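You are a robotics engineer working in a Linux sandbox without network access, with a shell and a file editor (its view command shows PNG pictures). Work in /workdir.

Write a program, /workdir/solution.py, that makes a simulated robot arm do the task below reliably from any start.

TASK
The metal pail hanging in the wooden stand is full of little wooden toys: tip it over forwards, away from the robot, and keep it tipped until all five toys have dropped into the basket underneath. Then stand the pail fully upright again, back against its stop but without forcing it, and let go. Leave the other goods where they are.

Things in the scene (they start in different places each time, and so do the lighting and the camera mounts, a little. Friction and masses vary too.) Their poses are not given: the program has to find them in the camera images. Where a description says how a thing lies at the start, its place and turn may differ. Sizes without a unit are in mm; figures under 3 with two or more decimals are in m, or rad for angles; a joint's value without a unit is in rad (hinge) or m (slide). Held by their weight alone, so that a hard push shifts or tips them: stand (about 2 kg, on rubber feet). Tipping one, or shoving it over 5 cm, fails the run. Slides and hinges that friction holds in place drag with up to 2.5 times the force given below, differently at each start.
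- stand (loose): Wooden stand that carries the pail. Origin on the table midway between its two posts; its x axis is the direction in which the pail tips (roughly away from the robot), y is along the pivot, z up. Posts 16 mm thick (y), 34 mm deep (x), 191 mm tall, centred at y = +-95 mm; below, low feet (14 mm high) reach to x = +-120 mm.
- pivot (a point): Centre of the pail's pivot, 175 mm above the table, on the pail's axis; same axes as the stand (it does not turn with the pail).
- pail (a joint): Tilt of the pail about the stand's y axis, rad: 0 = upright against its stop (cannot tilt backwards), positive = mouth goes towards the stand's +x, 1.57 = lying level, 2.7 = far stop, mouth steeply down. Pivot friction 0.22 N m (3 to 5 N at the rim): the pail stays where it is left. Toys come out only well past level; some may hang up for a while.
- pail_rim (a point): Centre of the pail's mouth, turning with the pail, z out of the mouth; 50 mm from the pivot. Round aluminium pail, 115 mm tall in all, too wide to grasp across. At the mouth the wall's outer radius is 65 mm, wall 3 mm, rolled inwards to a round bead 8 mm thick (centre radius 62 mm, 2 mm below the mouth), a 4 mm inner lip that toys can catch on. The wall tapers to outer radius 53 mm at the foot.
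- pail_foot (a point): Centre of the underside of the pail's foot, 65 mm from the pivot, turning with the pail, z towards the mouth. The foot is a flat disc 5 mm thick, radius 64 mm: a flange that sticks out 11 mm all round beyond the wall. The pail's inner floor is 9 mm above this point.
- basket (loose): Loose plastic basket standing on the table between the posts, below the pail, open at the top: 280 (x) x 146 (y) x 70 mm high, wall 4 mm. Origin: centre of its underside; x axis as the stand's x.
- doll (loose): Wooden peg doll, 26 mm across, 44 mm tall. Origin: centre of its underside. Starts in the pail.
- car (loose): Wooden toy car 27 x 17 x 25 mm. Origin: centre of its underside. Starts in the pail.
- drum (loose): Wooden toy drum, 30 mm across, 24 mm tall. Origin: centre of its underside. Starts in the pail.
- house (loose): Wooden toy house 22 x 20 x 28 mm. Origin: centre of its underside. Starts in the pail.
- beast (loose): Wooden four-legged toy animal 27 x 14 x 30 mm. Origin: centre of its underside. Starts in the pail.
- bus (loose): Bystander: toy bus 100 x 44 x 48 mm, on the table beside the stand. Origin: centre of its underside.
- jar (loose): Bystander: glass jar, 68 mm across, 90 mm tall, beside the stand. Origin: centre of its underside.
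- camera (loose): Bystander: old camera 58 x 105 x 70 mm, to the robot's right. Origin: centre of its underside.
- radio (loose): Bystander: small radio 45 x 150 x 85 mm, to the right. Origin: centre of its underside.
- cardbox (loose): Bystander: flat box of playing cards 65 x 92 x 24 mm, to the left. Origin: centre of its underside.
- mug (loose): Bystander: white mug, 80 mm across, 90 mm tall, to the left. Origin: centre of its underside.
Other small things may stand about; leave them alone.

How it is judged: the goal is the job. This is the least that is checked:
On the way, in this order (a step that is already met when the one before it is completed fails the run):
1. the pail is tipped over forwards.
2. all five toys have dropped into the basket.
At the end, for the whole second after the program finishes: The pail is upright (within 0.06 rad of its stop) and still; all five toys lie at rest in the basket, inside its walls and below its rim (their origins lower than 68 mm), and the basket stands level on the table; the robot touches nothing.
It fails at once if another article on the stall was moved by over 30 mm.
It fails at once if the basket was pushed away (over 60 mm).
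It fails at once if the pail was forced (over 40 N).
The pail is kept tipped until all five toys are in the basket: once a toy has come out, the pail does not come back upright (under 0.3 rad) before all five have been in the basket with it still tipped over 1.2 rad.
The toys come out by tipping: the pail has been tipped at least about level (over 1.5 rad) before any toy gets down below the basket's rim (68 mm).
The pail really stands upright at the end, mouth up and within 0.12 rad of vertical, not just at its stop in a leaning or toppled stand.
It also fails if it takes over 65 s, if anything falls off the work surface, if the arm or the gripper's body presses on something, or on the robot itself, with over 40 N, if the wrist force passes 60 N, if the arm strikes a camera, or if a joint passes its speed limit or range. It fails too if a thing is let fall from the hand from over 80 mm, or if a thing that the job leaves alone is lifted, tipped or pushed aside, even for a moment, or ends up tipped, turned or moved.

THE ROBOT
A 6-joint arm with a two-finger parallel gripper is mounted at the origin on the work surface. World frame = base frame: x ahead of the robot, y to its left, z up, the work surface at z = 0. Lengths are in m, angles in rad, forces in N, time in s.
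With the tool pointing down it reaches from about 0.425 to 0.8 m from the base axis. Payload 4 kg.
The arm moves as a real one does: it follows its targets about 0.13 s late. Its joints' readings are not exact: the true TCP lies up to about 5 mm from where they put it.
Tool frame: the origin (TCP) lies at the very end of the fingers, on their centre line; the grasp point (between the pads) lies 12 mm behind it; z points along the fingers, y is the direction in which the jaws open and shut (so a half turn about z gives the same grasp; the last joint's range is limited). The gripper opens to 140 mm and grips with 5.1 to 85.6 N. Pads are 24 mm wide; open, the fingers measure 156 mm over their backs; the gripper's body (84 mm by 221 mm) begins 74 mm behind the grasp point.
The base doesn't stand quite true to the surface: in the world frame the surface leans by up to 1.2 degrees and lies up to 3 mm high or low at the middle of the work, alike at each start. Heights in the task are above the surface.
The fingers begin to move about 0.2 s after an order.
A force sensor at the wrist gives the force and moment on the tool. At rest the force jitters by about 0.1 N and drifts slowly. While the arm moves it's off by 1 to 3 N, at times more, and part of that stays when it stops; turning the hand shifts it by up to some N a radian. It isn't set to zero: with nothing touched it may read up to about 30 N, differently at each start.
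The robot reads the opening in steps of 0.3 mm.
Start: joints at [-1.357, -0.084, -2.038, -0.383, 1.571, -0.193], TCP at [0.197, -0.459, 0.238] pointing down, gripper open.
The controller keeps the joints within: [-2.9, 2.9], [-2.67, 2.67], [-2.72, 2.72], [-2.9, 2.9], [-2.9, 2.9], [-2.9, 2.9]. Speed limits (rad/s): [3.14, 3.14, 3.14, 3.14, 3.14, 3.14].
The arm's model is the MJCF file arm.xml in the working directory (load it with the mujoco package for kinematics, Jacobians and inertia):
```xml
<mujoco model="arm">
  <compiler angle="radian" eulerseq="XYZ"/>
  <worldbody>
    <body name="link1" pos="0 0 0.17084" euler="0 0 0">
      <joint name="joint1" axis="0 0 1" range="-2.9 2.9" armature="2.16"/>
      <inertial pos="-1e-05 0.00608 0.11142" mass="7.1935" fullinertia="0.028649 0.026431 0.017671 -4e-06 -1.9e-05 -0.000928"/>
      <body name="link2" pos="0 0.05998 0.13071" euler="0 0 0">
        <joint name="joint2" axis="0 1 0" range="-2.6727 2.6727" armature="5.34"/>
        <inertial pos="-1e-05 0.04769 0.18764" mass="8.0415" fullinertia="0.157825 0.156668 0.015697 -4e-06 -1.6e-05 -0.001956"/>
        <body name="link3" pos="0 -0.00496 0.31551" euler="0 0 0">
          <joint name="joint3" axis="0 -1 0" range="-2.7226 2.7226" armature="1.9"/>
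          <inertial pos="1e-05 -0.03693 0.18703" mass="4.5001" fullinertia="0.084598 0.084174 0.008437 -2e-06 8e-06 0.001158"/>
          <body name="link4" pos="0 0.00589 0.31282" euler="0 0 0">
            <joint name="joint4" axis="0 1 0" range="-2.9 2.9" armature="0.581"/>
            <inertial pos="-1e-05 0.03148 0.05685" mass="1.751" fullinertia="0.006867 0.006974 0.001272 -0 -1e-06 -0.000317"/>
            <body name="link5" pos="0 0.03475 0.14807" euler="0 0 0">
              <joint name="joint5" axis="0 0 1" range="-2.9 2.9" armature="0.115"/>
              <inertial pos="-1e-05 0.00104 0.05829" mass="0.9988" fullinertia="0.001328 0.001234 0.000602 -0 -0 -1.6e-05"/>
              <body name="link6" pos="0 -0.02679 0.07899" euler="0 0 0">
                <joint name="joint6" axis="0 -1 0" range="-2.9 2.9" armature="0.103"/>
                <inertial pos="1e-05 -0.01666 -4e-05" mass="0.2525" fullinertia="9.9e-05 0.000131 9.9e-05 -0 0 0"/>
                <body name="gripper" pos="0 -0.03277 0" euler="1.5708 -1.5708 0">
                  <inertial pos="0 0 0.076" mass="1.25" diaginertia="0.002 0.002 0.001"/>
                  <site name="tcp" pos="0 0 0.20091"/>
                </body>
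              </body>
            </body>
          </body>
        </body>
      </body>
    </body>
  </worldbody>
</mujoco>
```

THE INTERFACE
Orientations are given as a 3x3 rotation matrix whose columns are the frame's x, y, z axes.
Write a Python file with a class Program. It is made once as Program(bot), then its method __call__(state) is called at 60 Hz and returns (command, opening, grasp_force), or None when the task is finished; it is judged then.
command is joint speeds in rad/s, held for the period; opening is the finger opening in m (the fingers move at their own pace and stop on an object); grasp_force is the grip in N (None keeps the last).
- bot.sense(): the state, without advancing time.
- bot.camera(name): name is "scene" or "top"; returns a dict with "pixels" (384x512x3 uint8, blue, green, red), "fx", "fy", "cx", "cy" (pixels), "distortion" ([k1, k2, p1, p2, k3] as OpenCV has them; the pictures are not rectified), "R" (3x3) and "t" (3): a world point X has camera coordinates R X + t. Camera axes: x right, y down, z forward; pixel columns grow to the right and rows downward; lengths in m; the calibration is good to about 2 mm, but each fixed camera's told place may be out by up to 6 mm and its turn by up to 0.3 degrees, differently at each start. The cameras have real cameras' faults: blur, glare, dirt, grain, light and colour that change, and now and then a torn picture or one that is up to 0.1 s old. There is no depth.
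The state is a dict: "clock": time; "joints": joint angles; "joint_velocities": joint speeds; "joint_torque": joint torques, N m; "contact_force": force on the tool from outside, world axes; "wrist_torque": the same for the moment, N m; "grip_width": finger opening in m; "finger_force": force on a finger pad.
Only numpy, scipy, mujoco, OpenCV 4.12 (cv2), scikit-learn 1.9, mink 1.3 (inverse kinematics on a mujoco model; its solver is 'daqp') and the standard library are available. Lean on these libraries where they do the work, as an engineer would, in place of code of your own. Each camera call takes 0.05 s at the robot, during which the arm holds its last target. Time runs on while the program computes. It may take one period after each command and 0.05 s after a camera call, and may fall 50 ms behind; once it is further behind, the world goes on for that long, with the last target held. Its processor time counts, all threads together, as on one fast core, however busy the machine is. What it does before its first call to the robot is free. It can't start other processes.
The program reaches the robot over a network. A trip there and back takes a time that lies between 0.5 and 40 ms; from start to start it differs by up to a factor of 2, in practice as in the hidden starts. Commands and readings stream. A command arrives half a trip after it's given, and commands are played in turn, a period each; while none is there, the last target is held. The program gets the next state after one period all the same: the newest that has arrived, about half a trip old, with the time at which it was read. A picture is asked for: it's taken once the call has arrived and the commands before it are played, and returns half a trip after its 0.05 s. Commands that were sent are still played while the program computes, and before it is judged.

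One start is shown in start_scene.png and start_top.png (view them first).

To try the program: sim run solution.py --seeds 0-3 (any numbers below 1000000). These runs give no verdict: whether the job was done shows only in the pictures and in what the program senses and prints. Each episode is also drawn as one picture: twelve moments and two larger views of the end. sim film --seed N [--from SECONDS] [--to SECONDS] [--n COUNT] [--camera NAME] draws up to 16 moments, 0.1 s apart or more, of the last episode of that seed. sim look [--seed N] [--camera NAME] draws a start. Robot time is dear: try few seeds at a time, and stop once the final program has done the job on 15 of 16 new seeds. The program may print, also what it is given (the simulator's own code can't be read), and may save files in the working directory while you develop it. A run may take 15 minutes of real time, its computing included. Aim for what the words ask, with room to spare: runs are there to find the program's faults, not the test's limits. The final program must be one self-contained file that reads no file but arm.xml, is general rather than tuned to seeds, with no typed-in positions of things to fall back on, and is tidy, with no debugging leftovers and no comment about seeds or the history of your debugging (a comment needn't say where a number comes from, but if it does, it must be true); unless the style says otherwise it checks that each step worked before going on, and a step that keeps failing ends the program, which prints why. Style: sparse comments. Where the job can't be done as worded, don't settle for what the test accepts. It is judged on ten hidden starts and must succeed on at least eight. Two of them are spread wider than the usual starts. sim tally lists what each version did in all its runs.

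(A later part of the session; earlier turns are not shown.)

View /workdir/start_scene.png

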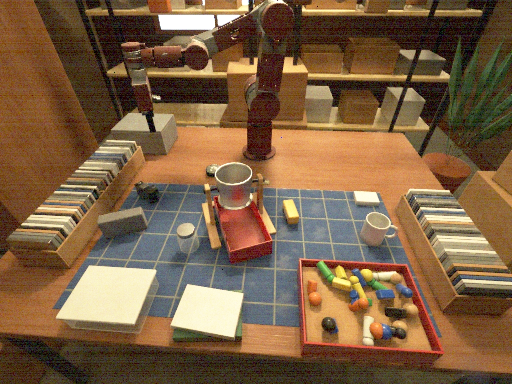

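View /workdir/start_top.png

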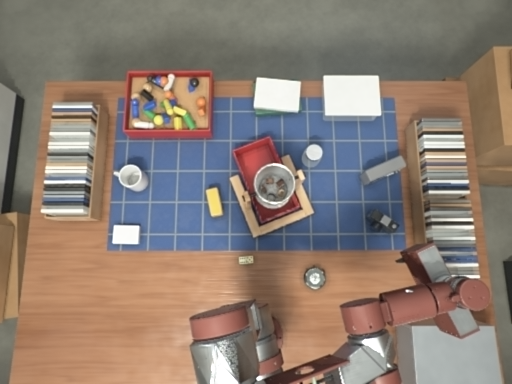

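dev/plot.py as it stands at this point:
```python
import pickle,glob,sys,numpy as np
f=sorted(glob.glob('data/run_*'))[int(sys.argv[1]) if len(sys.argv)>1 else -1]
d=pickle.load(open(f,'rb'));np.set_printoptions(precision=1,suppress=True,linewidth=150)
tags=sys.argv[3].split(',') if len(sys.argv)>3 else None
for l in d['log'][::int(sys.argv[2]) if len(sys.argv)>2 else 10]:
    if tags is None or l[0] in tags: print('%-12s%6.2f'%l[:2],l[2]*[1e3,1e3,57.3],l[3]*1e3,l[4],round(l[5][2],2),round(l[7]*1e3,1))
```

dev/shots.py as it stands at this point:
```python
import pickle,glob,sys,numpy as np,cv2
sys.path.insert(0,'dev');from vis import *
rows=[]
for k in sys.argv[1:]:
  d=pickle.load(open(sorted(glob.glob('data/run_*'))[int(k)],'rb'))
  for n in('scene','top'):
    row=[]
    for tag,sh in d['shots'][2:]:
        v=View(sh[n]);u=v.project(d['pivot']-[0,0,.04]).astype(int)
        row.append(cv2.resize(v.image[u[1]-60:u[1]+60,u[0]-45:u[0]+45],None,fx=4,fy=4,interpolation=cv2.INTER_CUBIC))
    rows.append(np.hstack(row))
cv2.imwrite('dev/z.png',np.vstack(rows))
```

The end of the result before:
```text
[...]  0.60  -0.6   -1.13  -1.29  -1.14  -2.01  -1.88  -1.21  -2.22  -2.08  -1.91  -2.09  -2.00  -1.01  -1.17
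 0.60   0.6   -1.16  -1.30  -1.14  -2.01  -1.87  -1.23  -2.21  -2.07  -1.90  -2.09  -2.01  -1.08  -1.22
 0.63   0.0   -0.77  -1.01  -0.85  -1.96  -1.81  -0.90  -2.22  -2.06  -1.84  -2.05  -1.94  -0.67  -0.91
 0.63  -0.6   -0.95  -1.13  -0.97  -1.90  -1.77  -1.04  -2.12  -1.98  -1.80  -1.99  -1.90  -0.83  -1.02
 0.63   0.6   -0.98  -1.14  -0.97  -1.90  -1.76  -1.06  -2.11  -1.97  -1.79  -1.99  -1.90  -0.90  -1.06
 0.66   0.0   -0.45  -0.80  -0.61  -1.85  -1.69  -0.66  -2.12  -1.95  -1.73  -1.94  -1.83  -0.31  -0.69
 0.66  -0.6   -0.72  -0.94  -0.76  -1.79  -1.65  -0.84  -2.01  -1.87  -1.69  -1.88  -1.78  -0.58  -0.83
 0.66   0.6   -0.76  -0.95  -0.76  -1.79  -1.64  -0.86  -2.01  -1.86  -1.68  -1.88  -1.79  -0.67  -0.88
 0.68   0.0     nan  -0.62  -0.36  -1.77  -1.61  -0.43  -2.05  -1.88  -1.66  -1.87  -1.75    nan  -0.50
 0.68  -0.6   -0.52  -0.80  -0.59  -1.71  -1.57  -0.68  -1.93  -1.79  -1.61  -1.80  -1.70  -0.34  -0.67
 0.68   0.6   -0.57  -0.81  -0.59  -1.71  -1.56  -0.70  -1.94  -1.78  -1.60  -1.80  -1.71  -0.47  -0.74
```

```bash
cd /workdir; cat > solution.py <<'E'
"""Empty a pivoted pail into its basket and stand it upright again.

The wrist cannot follow the pail through its whole swing, so the closed fingers push it round in
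five strokes, each mostly downwards so that the loose stand stays planted. A tool pose is
(x, z, lean) in the stand's frame, from the pivot; lean turns the same way as the pail's tilt.
"""
import cv2
import mink
import mujoco
import numpy as np
from scipy import ndimage

DT = 1 / 60
DEG = np.pi / 180

PIVOT_HEIGHT = 0.175
BASE_HALF, BASE_HEIGHT = 0.12, 0.014
BEAD_RING, BEAD_Z, BEAD_RADIUS = 0.062, 0.048, 0.004
FLANGE_RADIUS, FLANGE_Z, FOOT_Z = 0.064, -0.060, -0.065
TIP_HALF = 0.012

CLEAR_HEIGHT = 0.115
RUN_UP = 12 * DEG
TILT_RATE = 0.5
TOUCH_FORCE, RADIAL_FORCE, MAX_FORCE = 2.5, 7.0, 18.0


class Failure(Exception):
    pass


def rot_y(a):
    return np.array([[np.cos(a), 0, np.sin(a)], [0, 1, 0], [-np.sin(a), 0, np.cos(a)]])


def rot_z(a):
    return np.array([[np.cos(a), -np.sin(a), 0], [np.sin(a), np.cos(a), 0], [0, 0, 1]])


def turn(point, angle):
    return rot_y(angle)[::2, ::2] @ point


def wall_radius(z):
    return np.interp(z, [FLANGE_Z, 0.05], [0.053, 0.065])


def ease(seconds):
    return (1 - np.cos(np.linspace(0, np.pi, round(seconds / DT) + 1)[1:])) / 2


class View:
    """The median of several pictures from one camera."""

    def __init__(self, shots):
        self.cal = shots[0]
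        self.image = np.median([s["pixels"] for s in shots], axis=0).astype(np.float32)
        self.eye = -self.cal["R"].T @ self.cal["t"]

    def project(self, points):
        c = self.cal
        local = points @ c["R"].T + c["t"]
        uv = local[..., :2] / local[..., 2:]
        r2 = (uv * uv).sum(-1, keepdims=True)
        k1, k2, _, _, k3 = c["distortion"]
        return uv * (1 + r2 * (k1 + r2 * (k2 + r2 * k3))) * [c["fx"], c["fy"]] + [c["cx"], c["cy"]]


def sample(image, uv):
    uv = uv.astype(np.float32)
    return cv2.remap(image, uv[..., 0], uv[..., 1], cv2.INTER_LINEAR, borderMode=cv2.BORDER_REPLICATE)


def find_pivots(views):
    """The pivot as each camera places it, from the upright pail's bright rim; None if unclear."""
    step = 0.002
    xs, ys = np.arange(0.25, 0.9, step), np.arange(-0.45, 0.45, step)
    plane = np.stack(np.broadcast_arrays(xs[:, None], ys, PIVOT_HEIGHT + BEAD_Z), -1)
    grid = np.arange(-40, 41) * step

    def ring(radius):
        k = np.exp(-((np.hypot(grid[:, None], grid) - radius) / 0.003) ** 2)
        return k / k.sum()

    kernel = ring(BEAD_RING) - (ring(BEAD_RING - 0.009) + ring(BEAD_RING + 0.009)) / 2
    maps = [cv2.filter2D(sample(v.image.min(2), v.project(plane)), -1, kernel) for v in views]
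    joint = sum(ndimage.maximum_filter(m, 11) / m.std() for m in maps)
    distance = np.linalg.norm(plane - plane.reshape(-1, 3)[joint.argmax()], axis=-1)
    if joint.max() < 1.5 * joint[distance > 0.04].max():
        return None
    pivots = []
    for m in maps:
        near = m * (distance < 0.03)
        weights = np.maximum(near - 0.7 * near.max(), 0).ravel()
        pivots.append(np.average(plane.reshape(-1, 3), 0, weights) - [0, 0, BEAD_Z])
    return pivots


def find_yaw(views, pivots):
    """The stand's heading, from the outline of its U-shaped wooden base."""
    along = np.linspace(-0.11, 0.11, 23)
    edge = np.full_like(along, BASE_HALF)
    outline = np.concatenate([np.c_[along, edge], np.c_[along, -edge], np.c_[-edge, along]])
    outward = np.repeat([[0, 0.004], [0, -0.004], [-0.004, 0]], len(along), axis=0)
    grid = np.linspace(-0.008, 0.008, 9)
    shifts = np.stack(np.meshgrid(grid, grid), -1).reshape(-1, 1, 2)
    sides = np.stack([outline - outward + shifts, outline + outward + shifts])
    sides = np.insert(sides, 2, BASE_HEIGHT - PIVOT_HEIGHT, axis=-1)
    yaws = np.arange(-60, 61) * DEG
    score = np.zeros(len(yaws))
    for view, pivot in zip(views, pivots):
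        woodiness = np.log(view.image + 20) @ np.float32([-1, 0.5, 0.5])
        for i, yaw in enumerate(yaws):
            inside, outside = (sample(woodiness, uv) for uv in view.project(sides @ rot_z(yaw).T + pivot))
            score[i] += np.clip(inside - outside, -0.4, 0.4).mean(-1).max()
    return np.average(yaws, weights=np.maximum(score - 0.9 * score.max(), 0))

#VISION

class Strokes:
    """Tool pose against pail tilt for each push.

    Each lets the fingertip creep the way in which friction helps; the other way it wedges.
    """

    def __init__(self, distance):
        # Near the base the elbow has less room to fold, which limits the lean.
        self.room = np.interp(distance, [0.42, 0.56], [0, 1])

    @staticmethod
    def pose(contact, tilt, lean, across, up):
        return np.r_[turn(contact, tilt) + turn((across, up), lean), lean]

    def front_bead(self, tilt):
        lean = np.interp(tilt / DEG, [0, 75], [0, 20]) * DEG
        return self.pose((BEAD_RING, BEAD_Z), tilt, lean, 0.002, BEAD_RADIUS)

    def rear_wall(self, tilt):
        lean = np.interp(tilt / DEG, [65, 110, 155], [-15 - 7 * self.room, 0, 12]) * DEG
        z = np.interp(tilt / DEG, [65, 155], [0.032, 0.036])
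        return self.pose((-wall_radius(z), z), tilt, lean, TIP_HALF, 0)

    def flange_face(self, tilt):
        lean = np.interp(tilt / DEG, [100, 165], [-8 - 17 * self.room, 0]) * DEG
        depth = np.interp(tilt / DEG, [100, 155], [0.011, 0.007])
        return self.pose((-FLANGE_RADIUS, FLANGE_Z), tilt, lean, TIP_HALF, -depth)

    def flange_edge(self, tilt):
        lean = np.interp(tilt / DEG, [35, 100], [5 - 5 * self.room, 14]) * DEG
        across = np.interp(tilt / DEG, [60, 100], [-0.004, 0])
        return self.pose((-FLANGE_RADIUS, FLANGE_Z), tilt, lean, across, 0)

    def rear_bead(self, tilt):
        lean = np.interp(tilt / DEG, [5, 45], [0, 25]) * DEG
        across = np.interp(tilt / DEG, [5, 35], [-0.003, 0.005])
        return self.pose((-BEAD_RING, BEAD_Z), tilt, lean, across, BEAD_RADIUS)


class Program:
    """Each step is a generator of joint speeds, one per control period."""

    def __init__(self, bot):
        self.bot = bot
        model = mujoco.MjModel.from_xml_path("arm.xml")
        self.target, self.actual = mink.Configuration(model), mink.Configuration(model)
        self.task = mink.FrameTask("tcp", "site", 1.0, 0.3, lm_damping=1e-3)
        speeds = {model.joint(i).name: 2.4 for i in range(model.njnt)}
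        self.limits = [mink.ConfigurationLimit(model), mink.VelocityLimit(model, speeds)]
        self.state = self.pose = self.bias = None
        self.pivot = self.seen_pivot = self.axes = self.strokes = None
        self.tilt = 0.0
        self.script = self.run()

    def __call__(self, state):
        self.state = state
        speeds = next(self.script, None)
        return None if speeds is None else (speeds, 0.0, 40.0)

    def run(self):
        try:
            self.locate()
            yield from self.approach()
            yield from self.calibrate()
            yield from self.push(self.strokes.front_bead, 74 * DEG)
            yield from self.pour()
            yield from self.push(self.strokes.flange_edge, 33 * DEG)
            yield from self.seat()
            print("Done: the pail is empty and upright.")
        except Failure as reason:
            print("Stopped:", reason)
        if self.pose is not None:
            yield from self.move(self.above(self.pose), guarded=False)
            yield from self.wait(0.3)

    def locate(self):
        for _ in range(3):
            views = [self.look("top"), self.look("scene")]
            pivots = find_pivots(views)
            if pivots is not None:
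                self.pivot, self.seen_pivot = np.mean(pivots, axis=0), pivots[1]
                self.axes = rot_z(find_yaw(views, pivots))
                self.strokes = Strokes(np.hypot(*self.pivot[:2]))
                return
        raise Failure("the pail's rim was not found in the pictures")

    def approach(self):
        """Swing round the base to above the rear of the rim, rising first."""
        self.target.update(self.state["joints"])
        self.pose = np.array([-BEAD_RING, CLEAR_HEIGHT, 0])
        start, goal = self.target.get_transform_frame_to_world("tcp", "site"), self.frame(self.pose)
        a, b = (np.array([np.hypot(x, y), np.arctan2(y, x), z])
                for x, y, z in (start.translation(), goal.translation()))
        for s in ease(2.0):
            radius, bearing, z = a + (b - a) * [s, s, 1 - (1 - s) ** 4]
            rotation = start.rotation().interpolate(goal.rotation(), s)
            yield self.track(mink.SE3.from_rotation_and_translation(rotation, rot_z(bearing) @ [radius, 0, z]))
        yield from self.tare(0.35)
        # The controller's target starts a few mrad away from the joint readings.
        self.target.update(self.state["joints"])

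    def calibrate(self):
        """Correct the pivot by touching the rear of the rim, where the stop holds the pail."""
        top = np.array([-BEAD_RING, BEAD_Z + BEAD_RADIUS, 0])
        yield from self.move(top + [0, 0.011, 0], speed=0.12)
        yield from self.tare()
        touch = yield from self.feel((0, -1), 0.026, TOUCH_FORCE)
        self.shift_pivot(0, touch[1] - top[1])
        inside = np.array([BEAD_RADIUS + TIP_HALF + 0.0005 - BEAD_RING, BEAD_Z - 0.005, 0])
        yield from self.move(inside + [0.016, 0.018, 0])
        yield from self.move(inside + [0.016, 0, 0])
        yield from self.tare()
        touch = yield from self.feel((-1, 0), 0.032, TOUCH_FORCE)
        self.shift_pivot(touch[0] - inside[0], 0)
        yield from self.move(inside + [0.012, 0.035, 0], guarded=False)

    def pour(self):
        yield from self.push(self.strokes.rear_wall, 156 * DEG)
        yield from self.push(self.strokes.flange_face, 100 * DEG)

    def push(self, path, goal):
        yield from self.stroke(path, goal)
        yield from self.withdraw(path, goal)
        self.tilt = goal
        self.look("scene")

    def seat(self):
        path = self.strokes.rear_bead
        yield from self.stroke(path, 6 * DEG)
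        drag = self.force()[1]
        touch = yield from self.feel((-0.7, -0.7), 0.022, drag + 4)
        print("seat", drag, touch)
        yield from self.move(self.above(self.pose), guarded=False)
        yield from self.wait(0.2)
        self.look("scene")

    def stroke(self, path, goal):
        """Come down behind the pail and push it to the goal, yielding to a radial load."""
        start = self.tilt - np.sign(goal - self.tilt) * RUN_UP
        entry = path(start)
        yield from self.move(self.above(entry))
        yield from self.move(entry, speed=0.15)
        yield from self.tare(0.15)
        relief = 0.0
        for s in np.r_[ease(0.2 + abs(goal - start) / TILT_RATE), np.ones(12)]:
            pose = path(start + s * (goal - start))
            radial = pose[:2] / np.hypot(*pose[:2])
            relief = min(relief + 4e-4 * DT * max(self.force() @ radial - RADIAL_FORCE, 0), 0.004)
            yield self.step(pose + np.r_[relief * radial, 0])
            if np.hypot(*self.force()) > MAX_FORCE:
                return

    def withdraw(self, path, goal):
        """Back off along the arc, then rise to where the camera has a clear view."""
        back = turn(self.pose[:2], -np.sign(goal - self.tilt) * 7 * DEG)
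        yield from self.move(np.r_[back, self.pose[2]], guarded=False)
        yield from self.move(self.above(self.pose), guarded=False)
        if self.pose[0] > 0.03:
            yield from self.move(np.array([0.02, CLEAR_HEIGHT, 0]))
        yield from self.wait(0.1)

    def feel(self, direction, reach, threshold):
        """Creep until the force against the motion passes the threshold; return where that was."""
        start, direction = self.pose, np.array(direction)
        for travel in np.arange(0, reach, 0.009 * DT):
            yield self.step(start + np.r_[travel * direction, 0])
            if -self.force() @ direction > threshold:
                touch = self.position()
                yield self.step(np.r_[touch - 0.0005 * direction, start[2]])
                yield from self.move(np.r_[touch - 0.006 * direction, start[2]], guarded=False)
                return touch
        raise Failure("the rim was not felt where it should be")

    def move(self, goal, speed=0.22, guarded=True):
        start, change = self.pose, goal - self.pose
        if np.abs(change).max() < 1e-6:
            return
        for s in ease(0.2 + max(np.hypot(*change[:2]) / speed, abs(change[2]) / 0.7)):
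            yield self.step(start + s * change)
            if guarded and np.hypot(*self.force()) > MAX_FORCE:
                raise Failure("the fingers met an obstacle")

    def wait(self, seconds):
        for _ in range(round(seconds / DT)):
            yield self.step(self.pose)

    def tare(self, settle=0.25):
        yield from self.wait(settle)
        readings = []
        for speeds in self.wait(0.13):
            readings.append(self.state["contact_force"])
            yield speeds
        self.bias = np.mean(readings, axis=0)

    def step(self, pose):
        self.pose = pose
        return self.track(self.frame(pose))

    def track(self, frame):
        self.task.set_target(frame)
        speeds = mink.solve_ik(self.target, [self.task], DT, "daqp", 1e-6, limits=self.limits)
        self.target.integrate_inplace(speeds, DT)
        return speeds

    def frame(self, pose):
        rotation = mink.SO3.from_matrix(self.axes @ rot_y(pose[2]) @ np.diag([1.0, -1, -1]))
        return mink.SE3.from_rotation_and_translation(rotation, self.pivot + self.axes @ [pose[0], 0, pose[1]])

    @staticmethod
    def above(pose):
        """The upright pose clear of the pail that is reached by drawing back along the fingers."""
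        return np.array([pose[0] + (CLEAR_HEIGHT - pose[1]) * np.tan(pose[2]), CLEAR_HEIGHT, 0])

    def shift_pivot(self, x, z):
        self.pivot = self.pivot + self.axes @ [x, 0, z]
        self.pose = self.pose - [x, z, 0]

    def position(self):
        self.actual.update(self.state["joints"])
        tcp = self.actual.get_transform_frame_to_world("tcp", "site").translation()
        return ((tcp - self.pivot) @ self.axes)[::2]

    def force(self):
        return ((self.state["contact_force"] - self.bias) @ self.axes)[::2]

    def look(self, camera):
        return View([self.bot.camera(camera) for _ in range(3)])
E
cat > dev/wrap.py <<'E'

import pickle, time
_P=Program
class Program(_P):
    def __init__(self,bot):
        super().__init__(bot);self.log=[];self.shots=[];self.tag=''
    def __call__(self,s):
        r=super().__call__(s)
        if r is None:
            name='data/r2_%d.pkl'%int(time.time()*1000);print(name,self.pivot.round(3),round(np.degrees(np.arcsin(self.axes[1,0]))))
            pickle.dump(dict(log=self.log,shots=self.shots,pivot=self.pivot,axes=self.axes,seen=self.seen_pivot),open(name,'wb'))
        elif self.bias is not None:
            self.log.append((self.tag,s['clock'],self.pose.copy(),self.position(),(s['contact_force']-self.bias)@self.axes,s['joints'],self.target.q.copy(),s['grip_width']))
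        return r
    def look(self,c):
        v=super().look(c)
        self.shots.append((c,self.last if hasattr(self,'last') else '',self.tilt,dict(v.cal,pixels=v.image.astype('u1'))));return v
    def stroke(self,path,goal):
        self.tag=self.last=path.__name__
        yield from super().stroke(path,goal)
        self.tag='after'
    def shift_pivot(self,x,z):
        print('shift',round(x*1e3,1),round(z*1e3,1));super().shift_pivot(x,z)
E
cat > dev/steps.py <<'E'
_Q=Program
class Program(_Q):
    def pour(self):
        yield from self.push(self.strokes.rear_wall, 103 * DEG)
        yield from self.push(self.strokes.rear_wall, 126 * DEG)
        yield from self.push(self.strokes.flange_face, 100 * DEG)
        yield from self.push(self.strokes.rear_wall, 156 * DEG)
        yield from self.push(self.strokes.flange_face, 100 * DEG)
E
sed -i 's/run_\*/r2_*/' dev/plot.py
cat > dev/shots.py <<'E'
import pickle,glob,sys,numpy as np,cv2
sys.path.insert(0,'.');from solution import *
rows=[]
for k in sys.argv[1:]:
    d=pickle.load(open(sorted(glob.glob('data/r2_*'))[int(k)],'rb'));row=[]
    for c,tag,t,sh in d['shots']:
        if c!='scene':continue
        v=View([sh]);u=v.project(d['pivot']+d['axes']@[.03,0,-.05]).astype(int)
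        row.append(cv2.resize(v.image[u[1]-60:u[1]+50,u[0]-45:u[0]+45],None,fx=2.5,fy=2.5,interpolation=cv2.INTER_CUBIC))
    rows.append(np.hstack(row))
w=max(r.shape[1] for r in rows)
cv2.imwrite('dev/z.png',np.vstack([np.pad(r,((0,0),(0,w-r.shape[1]),(0,0))) for r in rows]).clip(0,255).astype('u1'))
E
cat solution.py dev/wrap.py > dev/t1.py; sim run dev/t1.py --seeds 9;  python dev/plot.py -1 12 | sed -n '25,$p'
```

```text
seed 9: ran (43.37 s, 0.2 s of it while the program computed)
  peaks (forces smoothed over 0.04 s; joint_speed as a share of its limit): {'wrist_N': 14.57, 'joint_speed': 0.51}
  printed:
    shift 0.0 -3.4
    shift -2.4 0.0
    seat 6.714807150197533 [-0.06841511  0.05168043]
    Done: the pail is empty and upright.
    data/r2_1799220946829.pkl [ 0.515 -0.     0.172] 14
seed 9 drawn, picture: /workdir/pics/film_21_9.png
1 run
              7.92 [-35.9  43.    0. ] [-34.2  43.2] [-0.1  0.2 -0.2] -2.14 0.3
              8.12 [-37.8  43.    0. ] [-36.   43.1] [-0.1  0.  -0. ] -2.14 0.3
              8.32 [-39.6  43.    0. ] [-37.9  43.1] [-0.2  0.1  0.2] -2.15 0.3
              8.52 [-41.3  43.    0. ] [-39.7  43.1] [-0.3  0.2  0.3] -2.15 0.3
              8.72 [-43.1  43.    0. ] [-41.5  43.1] [-0.   0.6  0.2] -2.16 0.3
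              8.92 [-44.9  43.    0. ] [-43.3  43.1] [0.3 0.3 0.1] -2.16 0.3
              9.12 [-46.8  43.    0. ] [-45.1  43.1] [-0.2  0.   0.2] -2.17 0.3
              9.32 [-48.5  43.    0. ] [-46.9  43.1] [ 0.2  0.3 -0.1] -2.17 0.3
              9.52 [-46.8  43.4   0. ] [-48.1  43.5] [ 5.6 -1.  -2.6] -2.18 0.3
              9.72 [-39.5  43.6   0. ] [-43.6  43.3] [-0.4 -0.1  0.2] -2.17 0.3
              9.92 [-35.7  65.6   0. ] [-39.9  45.2] [ 0.2 -0.  -0.7] -2.15 0.3
front_bead   10.12 [-32.2  78.6   0. ] [-34.2  70.4] [-0.3 -0.   1.1] -2.08 0.3
front_bead   10.32 [-4.4 90.5  0. ] [-28.2  79.9] [-0.8  0.3 -0.2] -2.04 0.3
front_bead   10.52 [ 36.  107.9   0. ] [ 3.9 93.7] [-0.3 -0.2 -0.3] -1.92 0.3
front_bead   10.72 [ 52.7 114.9   0. ] [ 41.1 108.9] [ 0.9 -0.3 -0.2] -1.76 0.3
front_bead   10.92 [52.7 96.8  0. ] [ 52.4 111.7] [ 0.2 -0.1  0.7] -1.72 0.3
front_bead   11.12 [52.7 69.6  0. ] [52.6 90.5] [-0.5  0.8  1.2] -1.77 0.3
front_bead   11.32 [52.7 63.8  0. ] [51.4 65.3] [ 0.   0.1 -1.2] -1.82 0.3
front_bead   11.52 [52.7 63.8  0. ] [53.1 64.5] [ 0.2 -0.2  0.7] -1.83 0.3
front_bead   11.72 [53.5 63.1  0. ] [53.2 64.4] [-0.2  0.1 -0.5] -1.83 0.3
front_bead   11.92 [56.  60.9  0. ] [53.9 62.5] [-0.4 -0.  -0.4] -1.83 0.3
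front_bead   12.12 [59.8 57.   0. ] [56.9 60.1] [-0.2  0.9 -0.7] -1.82 0.3
front_bead   12.32 [64.5 51.3  0.2] [61.  55.8] [-0.   0.5 -0.1] -1.81 0.3
front_bead   12.52 [69.6 43.9  1.9] [66.1 50.5] [-4.5  1.1  4.8] -1.8 0.3
front_bead   12.72 [74.3 34.7  3.9] [72.2 43.9] [-2.5  1.   6.1] -1.75 0.3
front_bead   12.92 [78.1 24.2  6. ] [77.3 34.9] [-1.9  1.   7.9] -1.7 0.3
front_bead   13.12 [80.4 12.9  8.3] [81.4 24.6] [-0.4  1.   8.3] -1.65 0.3
front_bead   13.32 [81.1  1.3 10.5] [84.2 13.6] [2.2 0.7 8.8] -1.61 0.3
front_bead   13.52 [80.1 -9.8 12.7] [85.4  2.4] [5.7 1.1 8.5] -1.57 0.3
front_bead   13.72 [ 77.9 -19.7  14.6] [85.  -8.1] [9.  0.3 7.7] -1.53 0.3
front_bead   13.92 [ 74.9 -28.2  16.4] [ 82.5 -18.3] [8.2 0.2 6.9] -1.51 0.3
front_bead   14.12 [ 71.7 -34.8  17.8] [ 79.2 -26.8] [8.1 1.1 6.5] -1.49 0.3
front_bead   14.32 [ 69.  -39.5  18.9] [ 75.9 -33.4] [8.1 0.7 5.6] -1.48 0.3
front_bead   14.52 [ 67.1 -42.3  19.5] [ 73.3 -37.9] [8.  0.4 4.9] -1.47 0.3
front_bead   14.72 [ 66.5 -43.3  19.7] [ 71.6 -40.5] [7.4 0.3 5.6] -1.46 0.3
front_bead   14.92 [ 66.5 -43.3  19.7] [ 71.1 -41.2] [7.5 0.6 5.3] -1.46 0.3
after        15.12 [ 70.8 -35.7  19.7] [ 70.6 -40.9] [4.7 0.4 3.2] -1.46 0.3
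after        15.32 [ 74.7 -25.2  18.5] [ 71.4 -36.5] [ 0.4  0.3 -0.2] -1.43 0.3
after        15.52 [88.4 12.9 13.4] [ 76.7 -20.4] [-0.9  1.3 -2.3] -1.44 0.3
after        15.72 [106.4  63.2   6.8] [92.8 23.8] [-0.7  0.2 -0.8] -1.45 0.3
after        15.92 [120.7 103.1   1.6] [110.4  74. ] [-0.1 -0.6 -0. ] -1.45 0.3
after        16.12 [124.4 115.    0. ] [122.5 108.2] [0.3 1.2 0.7] -1.45 0.3
after        16.32 [ 97.6 115.    0. ] [120.6 113.8] [1.1 0.  0.3] -1.46 0.3
after        16.52 [ 51. 115.   0.] [ 88.  114.1] [ 0.7  0.6 -0.2] -1.59 0.3
after        16.72 [ 21.4 115.    0. ] [ 43.6 115.8] [-0.2  1.1 -0.4] -1.74 0.3
rear_wall    17.14 [ 18.5 115.    0. ] [ 20.5 115.5] [-0.1  0.2 -0.1] -1.81 0.3
rear_wall    17.34 [ -2. 115.   0.] [ 14.4 113.8] [ 0.6 -0.6 -1.3] -1.83 0.3
rear_wall    17.54 [ -3.3 111.5  -1.7] [ -2.3 116. ] [-0.8 -0.1  0.1] -1.88 0.3
rear_wall    17.74 [ 2.1 96.4 -9.2] [ -1.1 109.9] [ 0.3 -0.   0.4] -1.97 0.3
rear_wall    17.94 [  8.   80.1 -17.2] [ 4.4 93.6] [-0.   0.1  0.4] -2.15 0.3
rear_wall    18.14 [  9.9  74.8 -19.9] [ 8.4 78.5] [-1.7  0.3 -0.9] -2.3 0.3
rear_wall    18.34 [  9.9  74.8 -19.9] [10.  75.6] [-0.4  0.2  0.1] -2.34 0.3
rear_wall    18.54 [ 10.5  74.8 -19.9] [10.4 75.8] [ 0.1 -0.1 -0.2] -2.34 0.3
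rear_wall    18.74 [ 12.8  74.8 -19.9] [10.6 74.4] [ 0.2 -0.2 -0.3] -2.34 0.3
rear_wall    18.94 [ 17.1  74.4 -18.7] [13.7 74.7] [0.1 0.6 0. ] -2.33 0.3
rear_wall    19.14 [ 23.2  73.3 -16.6] [18.5 74.8] [-6.7 -0.1  4.8] -2.29 0.3
rear_wall    19.34 [ 30.7  71.3 -14. ] [24.9 74.1] [-6.3 -0.4  5.9] -2.23 0.3
rear_wall    19.54 [ 39.2  68.  -11. ] [32.6 71.7] [-6.6 -1.5  5.2] -2.16 0.3
rear_wall    19.74 [48.1 63.1 -7.6] [41.3 68. ] [-6.1 -1.2  7.1] -2.08 0.3
rear_wall    19.94 [56.9 56.5 -4. ] [50.3 62.7] [-6.  -1.2  6.6] -1.99 0.3
rear_wall    20.14 [65.  48.5 -0.3] [59.1 55.6] [-5.  -0.5  7. ] -1.9 0.3
rear_wall    20.34 [71.9 39.6  2.1] [67.4 47.4] [-4.3 -0.6  6.9] -1.81 0.3
rear_wall    20.54 [77.2 30.   4.2] [74.4 38.7] [-3.  -1.   8.9] -1.74 0.3
rear_wall    20.74 [81.  20.5  6.3] [79.9 29.2] [-1.3 -0.7  9.2] -1.69 0.3
rear_wall    20.94 [83.2 11.6  8.1] [83.9 20.1] [ 1.  -1.5  8.9] -1.64 0.3
rear_wall    21.14 [84.3  3.8  9.6] [86.3 11.4] [ 2.5 -0.8  8. ] -1.61 0.3
rear_wall    21.34 [84.6 -2.4 10.8] [87.4  3.9] [ 2.9 -1.5  8.3] -1.58 0.3
rear_wall    21.54 [84.6 -6.8 11.7] [87.7 -2.1] [ 3.7 -0.6  7.2] -1.56 0.3
rear_wall    21.74 [84.4 -9.1 12. ] [87.6 -6.3] [ 4.  -0.9  7.2] -1.54 0.3
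rear_wall    21.94 [84.4 -9.6 12. ] [87.5 -8.1] [ 5.1 -1.   7. ] -1.54 0.3
after        22.14 [84.5 -7.9 12. ] [87.5 -8.3] [ 4.6 -0.7  7. ] -1.54 0.3
after        22.34 [84.9  0.9 12. ] [86.5 -7. ] [ 6.6 -0.9 -0.5] -1.53 0.3
after        22.54 [89.8 23.7  9.6] [84.6 -0.5] [ 0.4 -0.1 -1.4] -1.53 0.3
after        22.74 [99.6 70.   4.7] [91.9 32.2] [ 0.7 -0.6 -0.1] -1.53 0.3
after        22.94 [107.7 108.    0.7] [101.9  79.7] [-0.3  2.  -1.3] -1.52 0.3
after        23.14 [105. 115.   0.] [108.8 112.1] [-0.6 -0.8  2. ] -1.51 0.3
after        23.34 [ 68.5 115.    0. ] [ 98.4 113. ] [ 1.5 -0.7 -1.4] -1.55 0.3
after        23.54 [ 28.1 115.    0. ] [ 59.1 114.6] [ 1.3 -0.1  1.3] -1.69 0.3
after        23.74 [ 20. 115.   0.] [ 25.2 116.1] [-1.9  0.  -0.5] -1.8 0.3
flange_face  24.17 [ 39.6 115.    0. ] [ 21.6 115. ] [-1.5 -0.1 -0.3] -1.81 0.3
flange_face  24.37 [ 62.1 115.    0. ] [ 46.8 115.3] [ 0.6 -0.6 -0.9] -1.73 0.3
flange_face  24.57 [62.1 99.6  0. ] [ 61.7 112.5] [ 0.7 -0.  -0.3] -1.68 0.3
flange_face  24.77 [62.1 72.3  0. ] [62.7 94.5] [0.1 0.4 0.2] -1.73 0.3
flange_face  24.97 [62.1 65.   0. ] [61.5 68.5] [ 0.2  0.5 -1. ] -1.78 0.3
flange_face  25.17 [62.1 65.   0. ] [62.8 66.1] [0.5 0.1 0.7] -1.79 0.3
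flange_face  25.37 [61.1 65.7  0. ] [62.7 65.8] [ 0.1 -0.2  0.4] -1.79 0.3
flange_face  25.57 [57.4 68.1 -0.2] [61. 66.] [-0.1 -0.2 -0.3] -1.8 0.3
flange_face  25.77 [51.4 71.8 -1.6] [56.4 68.6] [-0.4 -0.6 -0.2] -1.82 0.3
flange_face  25.97 [43.  75.9 -3.5] [49.9 72.9] [ 0.3 -0.1  0.1] -1.86 0.3
flange_face  26.17 [32.5 79.1 -5.7] [41.1 77.1] [ 0.6 -0.6 -0.4] -1.93 0.3
flange_face  26.37 [20.7 81.  -8.2] [30.9 80.6] [ 5.8 -1.8 -2.4] -2.01 0.3
flange_face  26.57 [  8.4  81.1 -10.7] [19.2 82.9] [ 5.6 -1.1 -1.5] -2.09 0.3
flange_face  26.77 [ -3.4  79.6 -13.2] [ 7.2 83.6] [ 4.7 -0.8 -1.1] -2.18 0.3
flange_face  26.97 [-13.9  76.7 -15.4] [-4.  82.6] [ 5.5 -1.   1.5] -2.26 0.3
flange_face  27.17 [-22.3  73.3 -17.3] [-13.8  80.3] [ 4.2 -0.4  2.3] -2.33 0.3
flange_face  27.37 [-28.4  70.1 -18.7] [-21.6  77.3] [ 3.6 -0.   5.4] -2.4 0.3
flange_face  27.57 [-31.9  67.9 -19.6] [-28.5  71.1] [ 2.7 -0.7  4.6] -2.44 0.3
flange_face  27.77 [-33.   67.2 -19.8] [-31.9  68.2] [ 3.1 -0.6  4.2] -2.47 0.3
after        27.97 [-32.8  67.2 -19.8] [-32.6  67.6] [ 2.8 -0.8  4.3] -2.47 0.3
after        28.17 [-24.6  70.6 -19.8] [-32.   66.9] [-0.2 -0.2  0.6] -2.47 0.3
after        28.37 [-27.1  77.8 -16.7] [-25.9  69.3] [ 0.1 -0.6  0. ] -2.44 0.3
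after        28.57 [-33.7  96.1  -8.4] [-29.6  77.5] [ 0.3 -0.5 -2.1] -2.35 0.3
after        28.77 [-39.4 112.   -1.3] [-34.8  98.7] [-0.3  0.1  1.2] -2.16 0.3
after        28.97 [-40.5 115.    0. ] [-39.1 112.6] [ 0.4 -0.8  0. ] -2.01 0.3
flange_edge  29.39 [-28.1 115.    0. ] [-39.5 114.7] [-0.4 -0.2  0.3] -1.99 0.3
flange_edge  29.59 [-24.  112.4   1.1] [-25.9 114.5] [ 0.9 -1.5  0.3] -1.95 0.3
flange_edge  29.79 [-28.1  96.    8. ] [-24.5 109.9] [-0.4 -0.2  0.7] -1.91 0.3
flange_edge  29.99 [-31.5  82.5  13.7] [-28.3  92.4] [0.9 0.6 0.1] -1.8 0.3
flange_edge  30.19 [-31.7  81.8  14. ] [-31.   80.9] [ 0.6 -0.4 -0.6] -1.74 0.3
flange_edge  30.39 [-31.8  81.8  14. ] [-31.2  81.6] [-0.2 -0.3 -0.3] -1.74 0.3
flange_edge  30.59 [-33.9  80.9  14. ] [-31.5  82.1] [-0.2 -0.4  0.1] -1.74 0.3
flange_edge  30.79 [-38.4  78.9  14. ] [-34.4  80.6] [-0.1 -0.1  0.5] -1.75 0.3
flange_edge  30.99 [-44.8  75.4  14. ] [-39.3  78.4] [ 0.1  0.2 -0.1] -1.77 0.3
flange_edge  31.19 [-52.9  70.3  13.3] [-46.   74.6] [-0.5  0.5  0.2] -1.8 0.3
flange_edge  31.39 [-62.   63.3  11.9] [-52.7  71.2] [2.8 0.1 3.7] -1.86 0.3
flange_edge  31.59 [-70.9  54.4  10.4] [-61.9  63.9] [3.6 0.3 3.2] -1.94 0.3
flange_edge  31.79 [-78.9  43.9   8.8] [-70.6  54.9] [2.8 0.5 3.5] -2.02 0.3
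flange_edge  31.99 [-85.2  32.4   7.2] [-78.1  44.3] [3.8 0.4 3.6] -2.1 0.3
flange_edge  32.19 [-89.3  20.6   5.6] [-83.9  33. ] [3.5 1.9 4.1] -2.18 0.3
flange_edge  32.39 [-91.2   9.6   4.2] [-87.6  21.3] [1.4 2.  5.1] -2.24 0.3
flange_edge  32.59 [-91.7  -0.    3.1] [-89.4  10.7] [-0.9  3.4  5.6] -2.3 0.3
flange_edge  32.79 [-91.4  -7.6   2.1] [-89.9   1.5] [-0.6  2.   5.2] -2.34 0.3
flange_edge  32.99 [-90.8 -12.7   1.5] [-89.7  -6. ] [-1.5  2.9  5.7] -2.37 0.3
flange_edge  33.19 [-90.4 -15.1   1.5] [-89.3 -11.3] [0.4 2.2 4.7] -2.38 0.3
flange_edge  33.39 [-90.4 -15.4   1.5] [-89.  -13.4] [-0.5  3.1  5. ] -2.39 0.3
after        33.59 [-90.9 -10.4   1.5] [-89.  -13.5] [-0.6  3.1  4.9] -2.39 0.3
after        33.79 [-91.5  -1.9   1.5] [-92.3  -9.2] [-1.3 -0.2  0.1] -2.38 0.3
after        33.99 [-90.7  29.3   1.1] [-92.7   1.2] [-1.  -0.  -1.8] -2.36 0.3
after        34.19 [-89.4  77.7   0.5] [-91.1  37.8] [-0.7 -0.2 -0.3] -2.29 0.3
after        34.39 [-88.5 111.4   0. ] [-88.8  86.2] [-0.2 -0.1  1.3] -2.18 0.3
rear_bead    34.59 [-88.2 115.    0. ] [-87.8 113.8] [-0.2 -0.2  1.3] -2.11 0.3
rear_bead    35.02 [-64.2 115.    0. ] [-85.6 115. ] [-1.9 -0.3 -0.7] -2.1 0.3
rear_bead    35.22 [-18.3 115.    0. ] [-55.1 115.2] [-1.8  0.5  0.2] -2.02 0.3
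rear_bead    35.42 [ 11.6 115.    0. ] [-11.1 113.6] [ 0.5  0.  -0.8] -1.91 0.3
rear_bead    35.62 [ 11.6 112.1   2. ] [ 11.2 112.3] [-0.5 -0.  -0.8] -1.84 0.3
rear_bead    35.82 [  6.5 101.1   9.7] [ 10.7 110.4] [-1.2  0.5  0.6] -1.78 0.3
rear_bead    36.02 [ 0.3 87.9 19. ] [ 5.8 98.4] [-1.   0.3  0.2] -1.63 0.3
rear_bead    36.22 [-3.4 79.9 24.6] [ 0.2 84.8] [-0.3  0.  -0.3] -1.46 0.3
rear_bead    36.42 [-3.7 79.3 25. ] [-2.9 77.4] [-0.  -0.4 -0.8] -1.37 0.3
rear_bead    36.62 [-3.8 79.3 24.9] [-3.2 78.8] [-0.   0.1 -0.3] -1.36 0.3
rear_bead    36.82 [-7.  79.  23.5] [-3.8 79.3] [ 0.4 -0.4  0.1] -1.37 0.3
rear_bead    37.02 [-13.8  77.9  20.4] [-7.8 78.9] [ 0.8 -0.1  0.3] -1.44 0.3
rear_bead    37.22 [-24.1  75.7  16. ] [-15.2  78. ] [ 0.3 -0.3 -0.6] -1.56 0.3
rear_bead    37.42 [-35.9  71.9  11.2] [-23.9  78.3] [5.8 0.2 4.3] -1.71 0.3
rear_bead    37.62 [-46.6  66.9   6.6] [-35.4  75.2] [ 5.1 -0.5  4. ] -1.87 0.3
rear_bead    37.82 [-54.4  61.9   3. ] [-45.6  70.5] [ 4.9 -0.1  4.7] -2.01 0.3
rear_bead    38.02 [-58.7  58.8   1. ] [-53.  66.] [3.8 0.3 5.2] -2.11 0.3
rear_bead    38.22 [-59.3  58.2   0.6] [-56.7  63.2] [2.7 1.3 6.6] -2.16 0.3
after        38.42 [-59.8  57.8   0.6] [-57.   62.9] [2.2 1.3 6.9] -2.16 0.3
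after        38.62 [-61.   56.6   0.6] [-57.4  62.5] [1.8 1.5 8.2] -2.17 0.3
after        38.82 [-62.3  55.3   0.6] [-58.6  61.5] [0.3 2.4 9.8] -2.17 0.3
after        39.02 [-63.5  54.    0.6] [-59.8  60.4] [-0.9  3.  11.3] -2.18 0.3
after        39.22 [-64.8  52.8   0.6] [-61.   59.2] [-2.2  3.6 12.1] -2.19 0.3
after        39.42 [-66.1  51.5   0.6] [-62.3  58. ] [-3.   3.9 12.9] -2.19 0.3
after        39.62 [-67.3  50.3   0.6] [-63.6  56.7] [-3.9  3.9 13.4] -2.2 0.3
after        39.82 [-68.6  49.    0.6] [-64.9  55.4] [-4.6  4.3 13. ] -2.21 0.3
after        40.02 [-69.8  47.7   0.6] [-66.2  54. ] [-4.2  4.2 12.7] -2.21 0.3
after        40.22 [-71.1  46.5   0.6] [-67.5  52.5] [-3.5  3.6 11.8] -2.22 0.3
after        40.42 [-72.4  45.2   0.6] [-68.3  51.7] [-1.1  3.7 12.2] -2.22 0.3
after        40.62 [-68.1  52.    0.6] [-68.4  51.7] [ 2.5  3.1 12.8] -2.23 0.3
after        40.82 [-64.3  55.8   0.6] [-68.4  53.1] [ 0.1 -0.2 -0.6] -2.21 0.3
after        41.02 [-64.   75.7   0.4] [-65.   56.9] [-0.1 -0.3 -1. ] -2.19 0.3
after        41.22 [-63.6 110.5   0. ] [-64.3  82.5] [0.3 0.8 0.5] -2.12 0.3
after        41.42 [-63.6 115.    0. ] [-62.4 113.7] [0.4 0.9 2. ] -2.05 0.3
after        41.84 [-63.6 115.    0. ] [-63.5 114.7] [ 0.3  0.1 -0.1] -2.05 0.3
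```

```bash
cd /workdir; python - <<'E'
s=open('solution.py').read()
s=s.replace("across = np.interp(tilt / DEG, [5, 35], [-0.003, 0.005])","across = np.interp(tilt / DEG, [-5, 33], [-0.003, 0.007])")
a=s.index("    def seat(self):");b=s.index("    def stroke(")
s=s[:a]+'''    def seat(self):
        """Press the rim down until the stop is felt at the height the rim had at the start."""
        path = self.strokes.rear_bead
        for _ in range(3):
            near = min(4 * DEG, self.tilt)
            yield from self.stroke(path, near)
            poses = map(path, np.arange(near, -12 * DEG, -7 * DEG * DT))
            touch = yield from self.feel(poses, (0, -1), self.force()[1] + SEAT_FORCE)
            yield from self.move(self.above(self.pose), guarded=False)
            self.tilt = (touch[1] - BEAD_Z - BEAD_RADIUS) / BEAD_RING
            print("seat", touch, self.tilt); yield from self.wait(0.2); self.look("scene")
            if abs(self.tilt) < UPRIGHT:
                return
        raise Failure("the pail would not go back to its stop")

'''+s[b:]
a=s.index("    def feel(");b=s.index("    def move(")
s=s[:a]+'''    def probe(self, direction, reach):
        yield from self.tare()
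        poses = self.pose + np.outer(np.arange(0, reach, 0.01 * DT), [*direction, 0])
        return (yield from self.feel(poses, direction, TOUCH_FORCE))

    def feel(self, poses, direction, threshold):
        """Creep until the force against the direction passes the threshold; return where that was."""
        for pose in poses:
            yield self.step(pose)
            if -self.force() @ direction > threshold:
                touch = self.position()
                yield from self.move(np.r_[touch - 0.006 * np.array(direction), pose[2]], guarded=False, base=0.1)
                return touch
        raise Failure("the rim was not felt where it should be")

'''+s[b:]
s=s.replace("""        yield from self.tare()
        touch = yield from self.feel((0, -1), 0.026, TOUCH_FORCE)""","""        touch = yield from self.probe((0, -1), 0.026)""")
s=s.replace("""        yield from self.tare()
        touch = yield from self.feel((-1, 0), 0.032, TOUCH_FORCE)""","""        touch = yield from self.probe((-1, 0), 0.032)""")
s=s.replace(", guarded=False, base=0.1)",", guarded=False)").replace("ease(0.2 + max(","ease(0.15 + max(")
s=s.replace("TOUCH_FORCE, RADIAL_FORCE, MAX_FORCE = 2.5, 7.0, 18.0","UPRIGHT = 0.025\nTOUCH_FORCE, SEAT_FORCE, RADIAL_FORCE, MAX_FORCE = 2.5, 3.5, 7.0, 18.0").replace("TILT_RATE = 0.5","TILT_RATE = 0.58")
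open('solution.py','w').write(s)
E
cat > dev/summ.py <<'E'
import pickle,glob,sys,numpy as np,itertools
np.set_printoptions(precision=1,suppress=True,linewidth=170)
for f in sorted(glob.glob('data/r2_*'))[-int(sys.argv[1]):]:
    d=pickle.load(open(f,'rb'));print(f,(d['pivot']*1e3).round(),round(np.degrees(np.arcsin(d['axes'][1,0]))),'q3',round(min(l[5][2] for l in d['log']),2),'T',round(d['log'][-1][1],1))
    for tag,g in itertools.groupby(d['log'],lambda l:l[0]):
        g=list(g)
        if tag in('','after'):continue
        F=np.array([l[4] for l in g]);P=np.array([l[3] for l in g]);n=np.linalg.norm(F,axis=1)
        M=np.abs(F[:,0])*(P[:,1]+.175)-F[:,2]*(.12+np.sign(F[:,0])*P[:,0])
        print('   %-12s max %.1f Mtip %.2f endF'%(tag,n.max(),np.convolve(M,np.ones(6)/6,'same').max()),F[-5:].mean(0),'end',P[-1]*1e3,'dev',(P[-1]-g[-1][2][:2])*1e3)
E
cat solution.py dev/wrap.py > dev/t1.py; sim run dev/t1.py --seeds 11-12 | grep -v picture;sim run dev/t1.py --seeds 7,10 | grep -v picture; python dev/summ.py 4; python dev/shots.py -4 -3 -2 -1
```

View /workdir/dev/z.png

```text
seed 11: ran (38.62 s, 0.23 s of it while the program computed)
  peaks (forces smoothed over 0.04 s; joint_speed as a share of its limit): {'wrist_N': 16.34, 'joint_speed': 0.59}
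  printed:
    shift 0.0 -3.9
    shift 4.5 0.0
    seat [-0.06554135  0.05163683] -0.005857523406353166
    Done: the pail is empty and upright.
    data/r2_1799221055590.pkl [ 0.469 -0.12   0.171] -24
seed 12: ran (38.38 s, 0.23 s of it while the program computed)
  peaks (forces smoothed over 0.04 s; joint_speed as a share of its limit): {'wrist_N': 15.31, 'joint_speed': 0.53}
  printed:
    shift 0.0 -1.1
    shift -0.8 0.0
    seat [-0.06510683  0.05166756] -0.005361972723223696
    Done: the pail is empty and upright.
    data/r2_1799221057005.pkl [0.44  0.138 0.174] -17
2 run
seed 7: ran (38.82 s, 0.22 s of it while the program computed)
  peaks (forces smoothed over 0.04 s; joint_speed as a share of its limit): {'wrist_N': 15.7, 'joint_speed': 0.64}
  printed:
    shift 0.0 -3.0
    shift 3.3 0.0
    seat [-0.06594189  0.05160922] -0.006302836165049699
    Done: the pail is empty and upright.
    data/r2_1799221123986.pkl [0.564 0.064 0.172] -14
seed 10: ran (39.22 s, 0.23 s of it while the program computed)
  peaks (forces smoothed over 0.04 s; joint_speed as a share of its limit): {'wrist_N': 14.86, 'joint_speed': 0.65}
  printed:
    shift 0.0 -5.5
    shift 1.5 0.0
    seat [-0.06683543  0.05167269] -0.005279181024652932
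    Done: the pail is empty and upright.
    data/r2_1799221122764.pkl [ 0.588 -0.146  0.169] -19
2 run
data/r2_1799221055590.pkl [ 469. -120.  171.] -24 q3 -2.5 T 37.3
   front_bead   max 10.1 Mtip 0.54 endF [5.4 1.1 2.9] end [ 68.4 -43.3] dev [ 2. -0.]
   rear_wall    max 8.3 Mtip 0.91 endF [6.8 0.6 4.3] end [85.5 -9. ] dev [1.1 0.6]
   flange_face  max 3.8 Mtip 0.89 endF [ 1.  -0.1  1.9] end [-33.4  66.1] dev [0.1 0.1]
   flange_edge  max 3.5 Mtip 0.37 endF [0.7 1.2 2.9] end [-89.9 -14.7] dev [0.4 0.5]
   rear_bead    max 13.1 Mtip 0.57 endF [-5.2  0.1 11. ] end [-58.   59.1] dev [1.2 2.8]
data/r2_1799221057005.pkl [440. 138. 174.] -17 q3 -2.46 T 37.0
   front_bead   max 9.2 Mtip 0.60 endF [ 4.3 -0.5  3.4] end [ 67.5 -43.1] dev [1.  0.2]
   rear_wall    max 8.5 Mtip 0.92 endF [6.5 1.4 4.1] end [86.1 -8.5] dev [1.8 1.1]
   flange_face  max 3.8 Mtip 1.03 endF [1.4 0.3 1.9] end [-33.5  65.9] dev [0.3 0.5]
   flange_edge  max 3.8 Mtip 0.43 endF [1.1 1.8 2.6] end [-89.8 -14.3] dev [0.5 1. ]
   rear_bead    max 12.1 Mtip 0.49 endF [-4.7 -3.3 10.2] end [-57.9  59. ] dev [1.3 2.7]
data/r2_1799221122764.pkl [ 588. -146.  169.] -19 q3 -2.29 T 37.9
   front_bead   max 13.0 Mtip 0.75 endF [7.2 0.6 5.3] end [ 70.4 -41.1] dev [4.  2.2]
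   rear_wall    max 9.1 Mtip 1.52 endF [3.7 0.1 6.7] end [86.5 -8.9] dev [2.1 0.7]
   flange_face  max 7.0 Mtip 1.78 endF [2.8 0.1 4.1] end [-31.6  70.9] dev [0.8 2.4]
   flange_edge  max 6.5 Mtip 0.82 endF [1.7 1.2 5.4] end [-89.3 -14.1] dev [1.  1.4]
   rear_bead    max 10.0 Mtip 0.89 endF [-0.2  0.1  9.8] end [-57.   61.5] dev [2.2 5.3]
data/r2_1799221123986.pkl [564.  64. 172.] -14 q3 -2.38 T 37.5
   front_bead   max 8.4 Mtip 0.62 endF [ 4.8 -0.1  3.6] end [ 67.3 -43. ] dev [0.9 0.3]
   rear_wall    max 8.5 Mtip 0.84 endF [6.6 1.5 4.8] end [85.8 -8.7] dev [1.5 0.9]
   flange_face  max 4.8 Mtip 1.19 endF [1.2 0.1 2.5] end [-31.9  70.5] dev [0.6 1.9]
   flange_edge  max 4.5 Mtip 0.57 endF [0.9 1.7 3.6] end [-89.7 -14.2] dev [0.7 1.2]
   rear_bead    max 12.4 Mtip 0.51 endF [-4.4 -2.  10.6] end [-57.5  60.1] dev [1.7 3.8]
```

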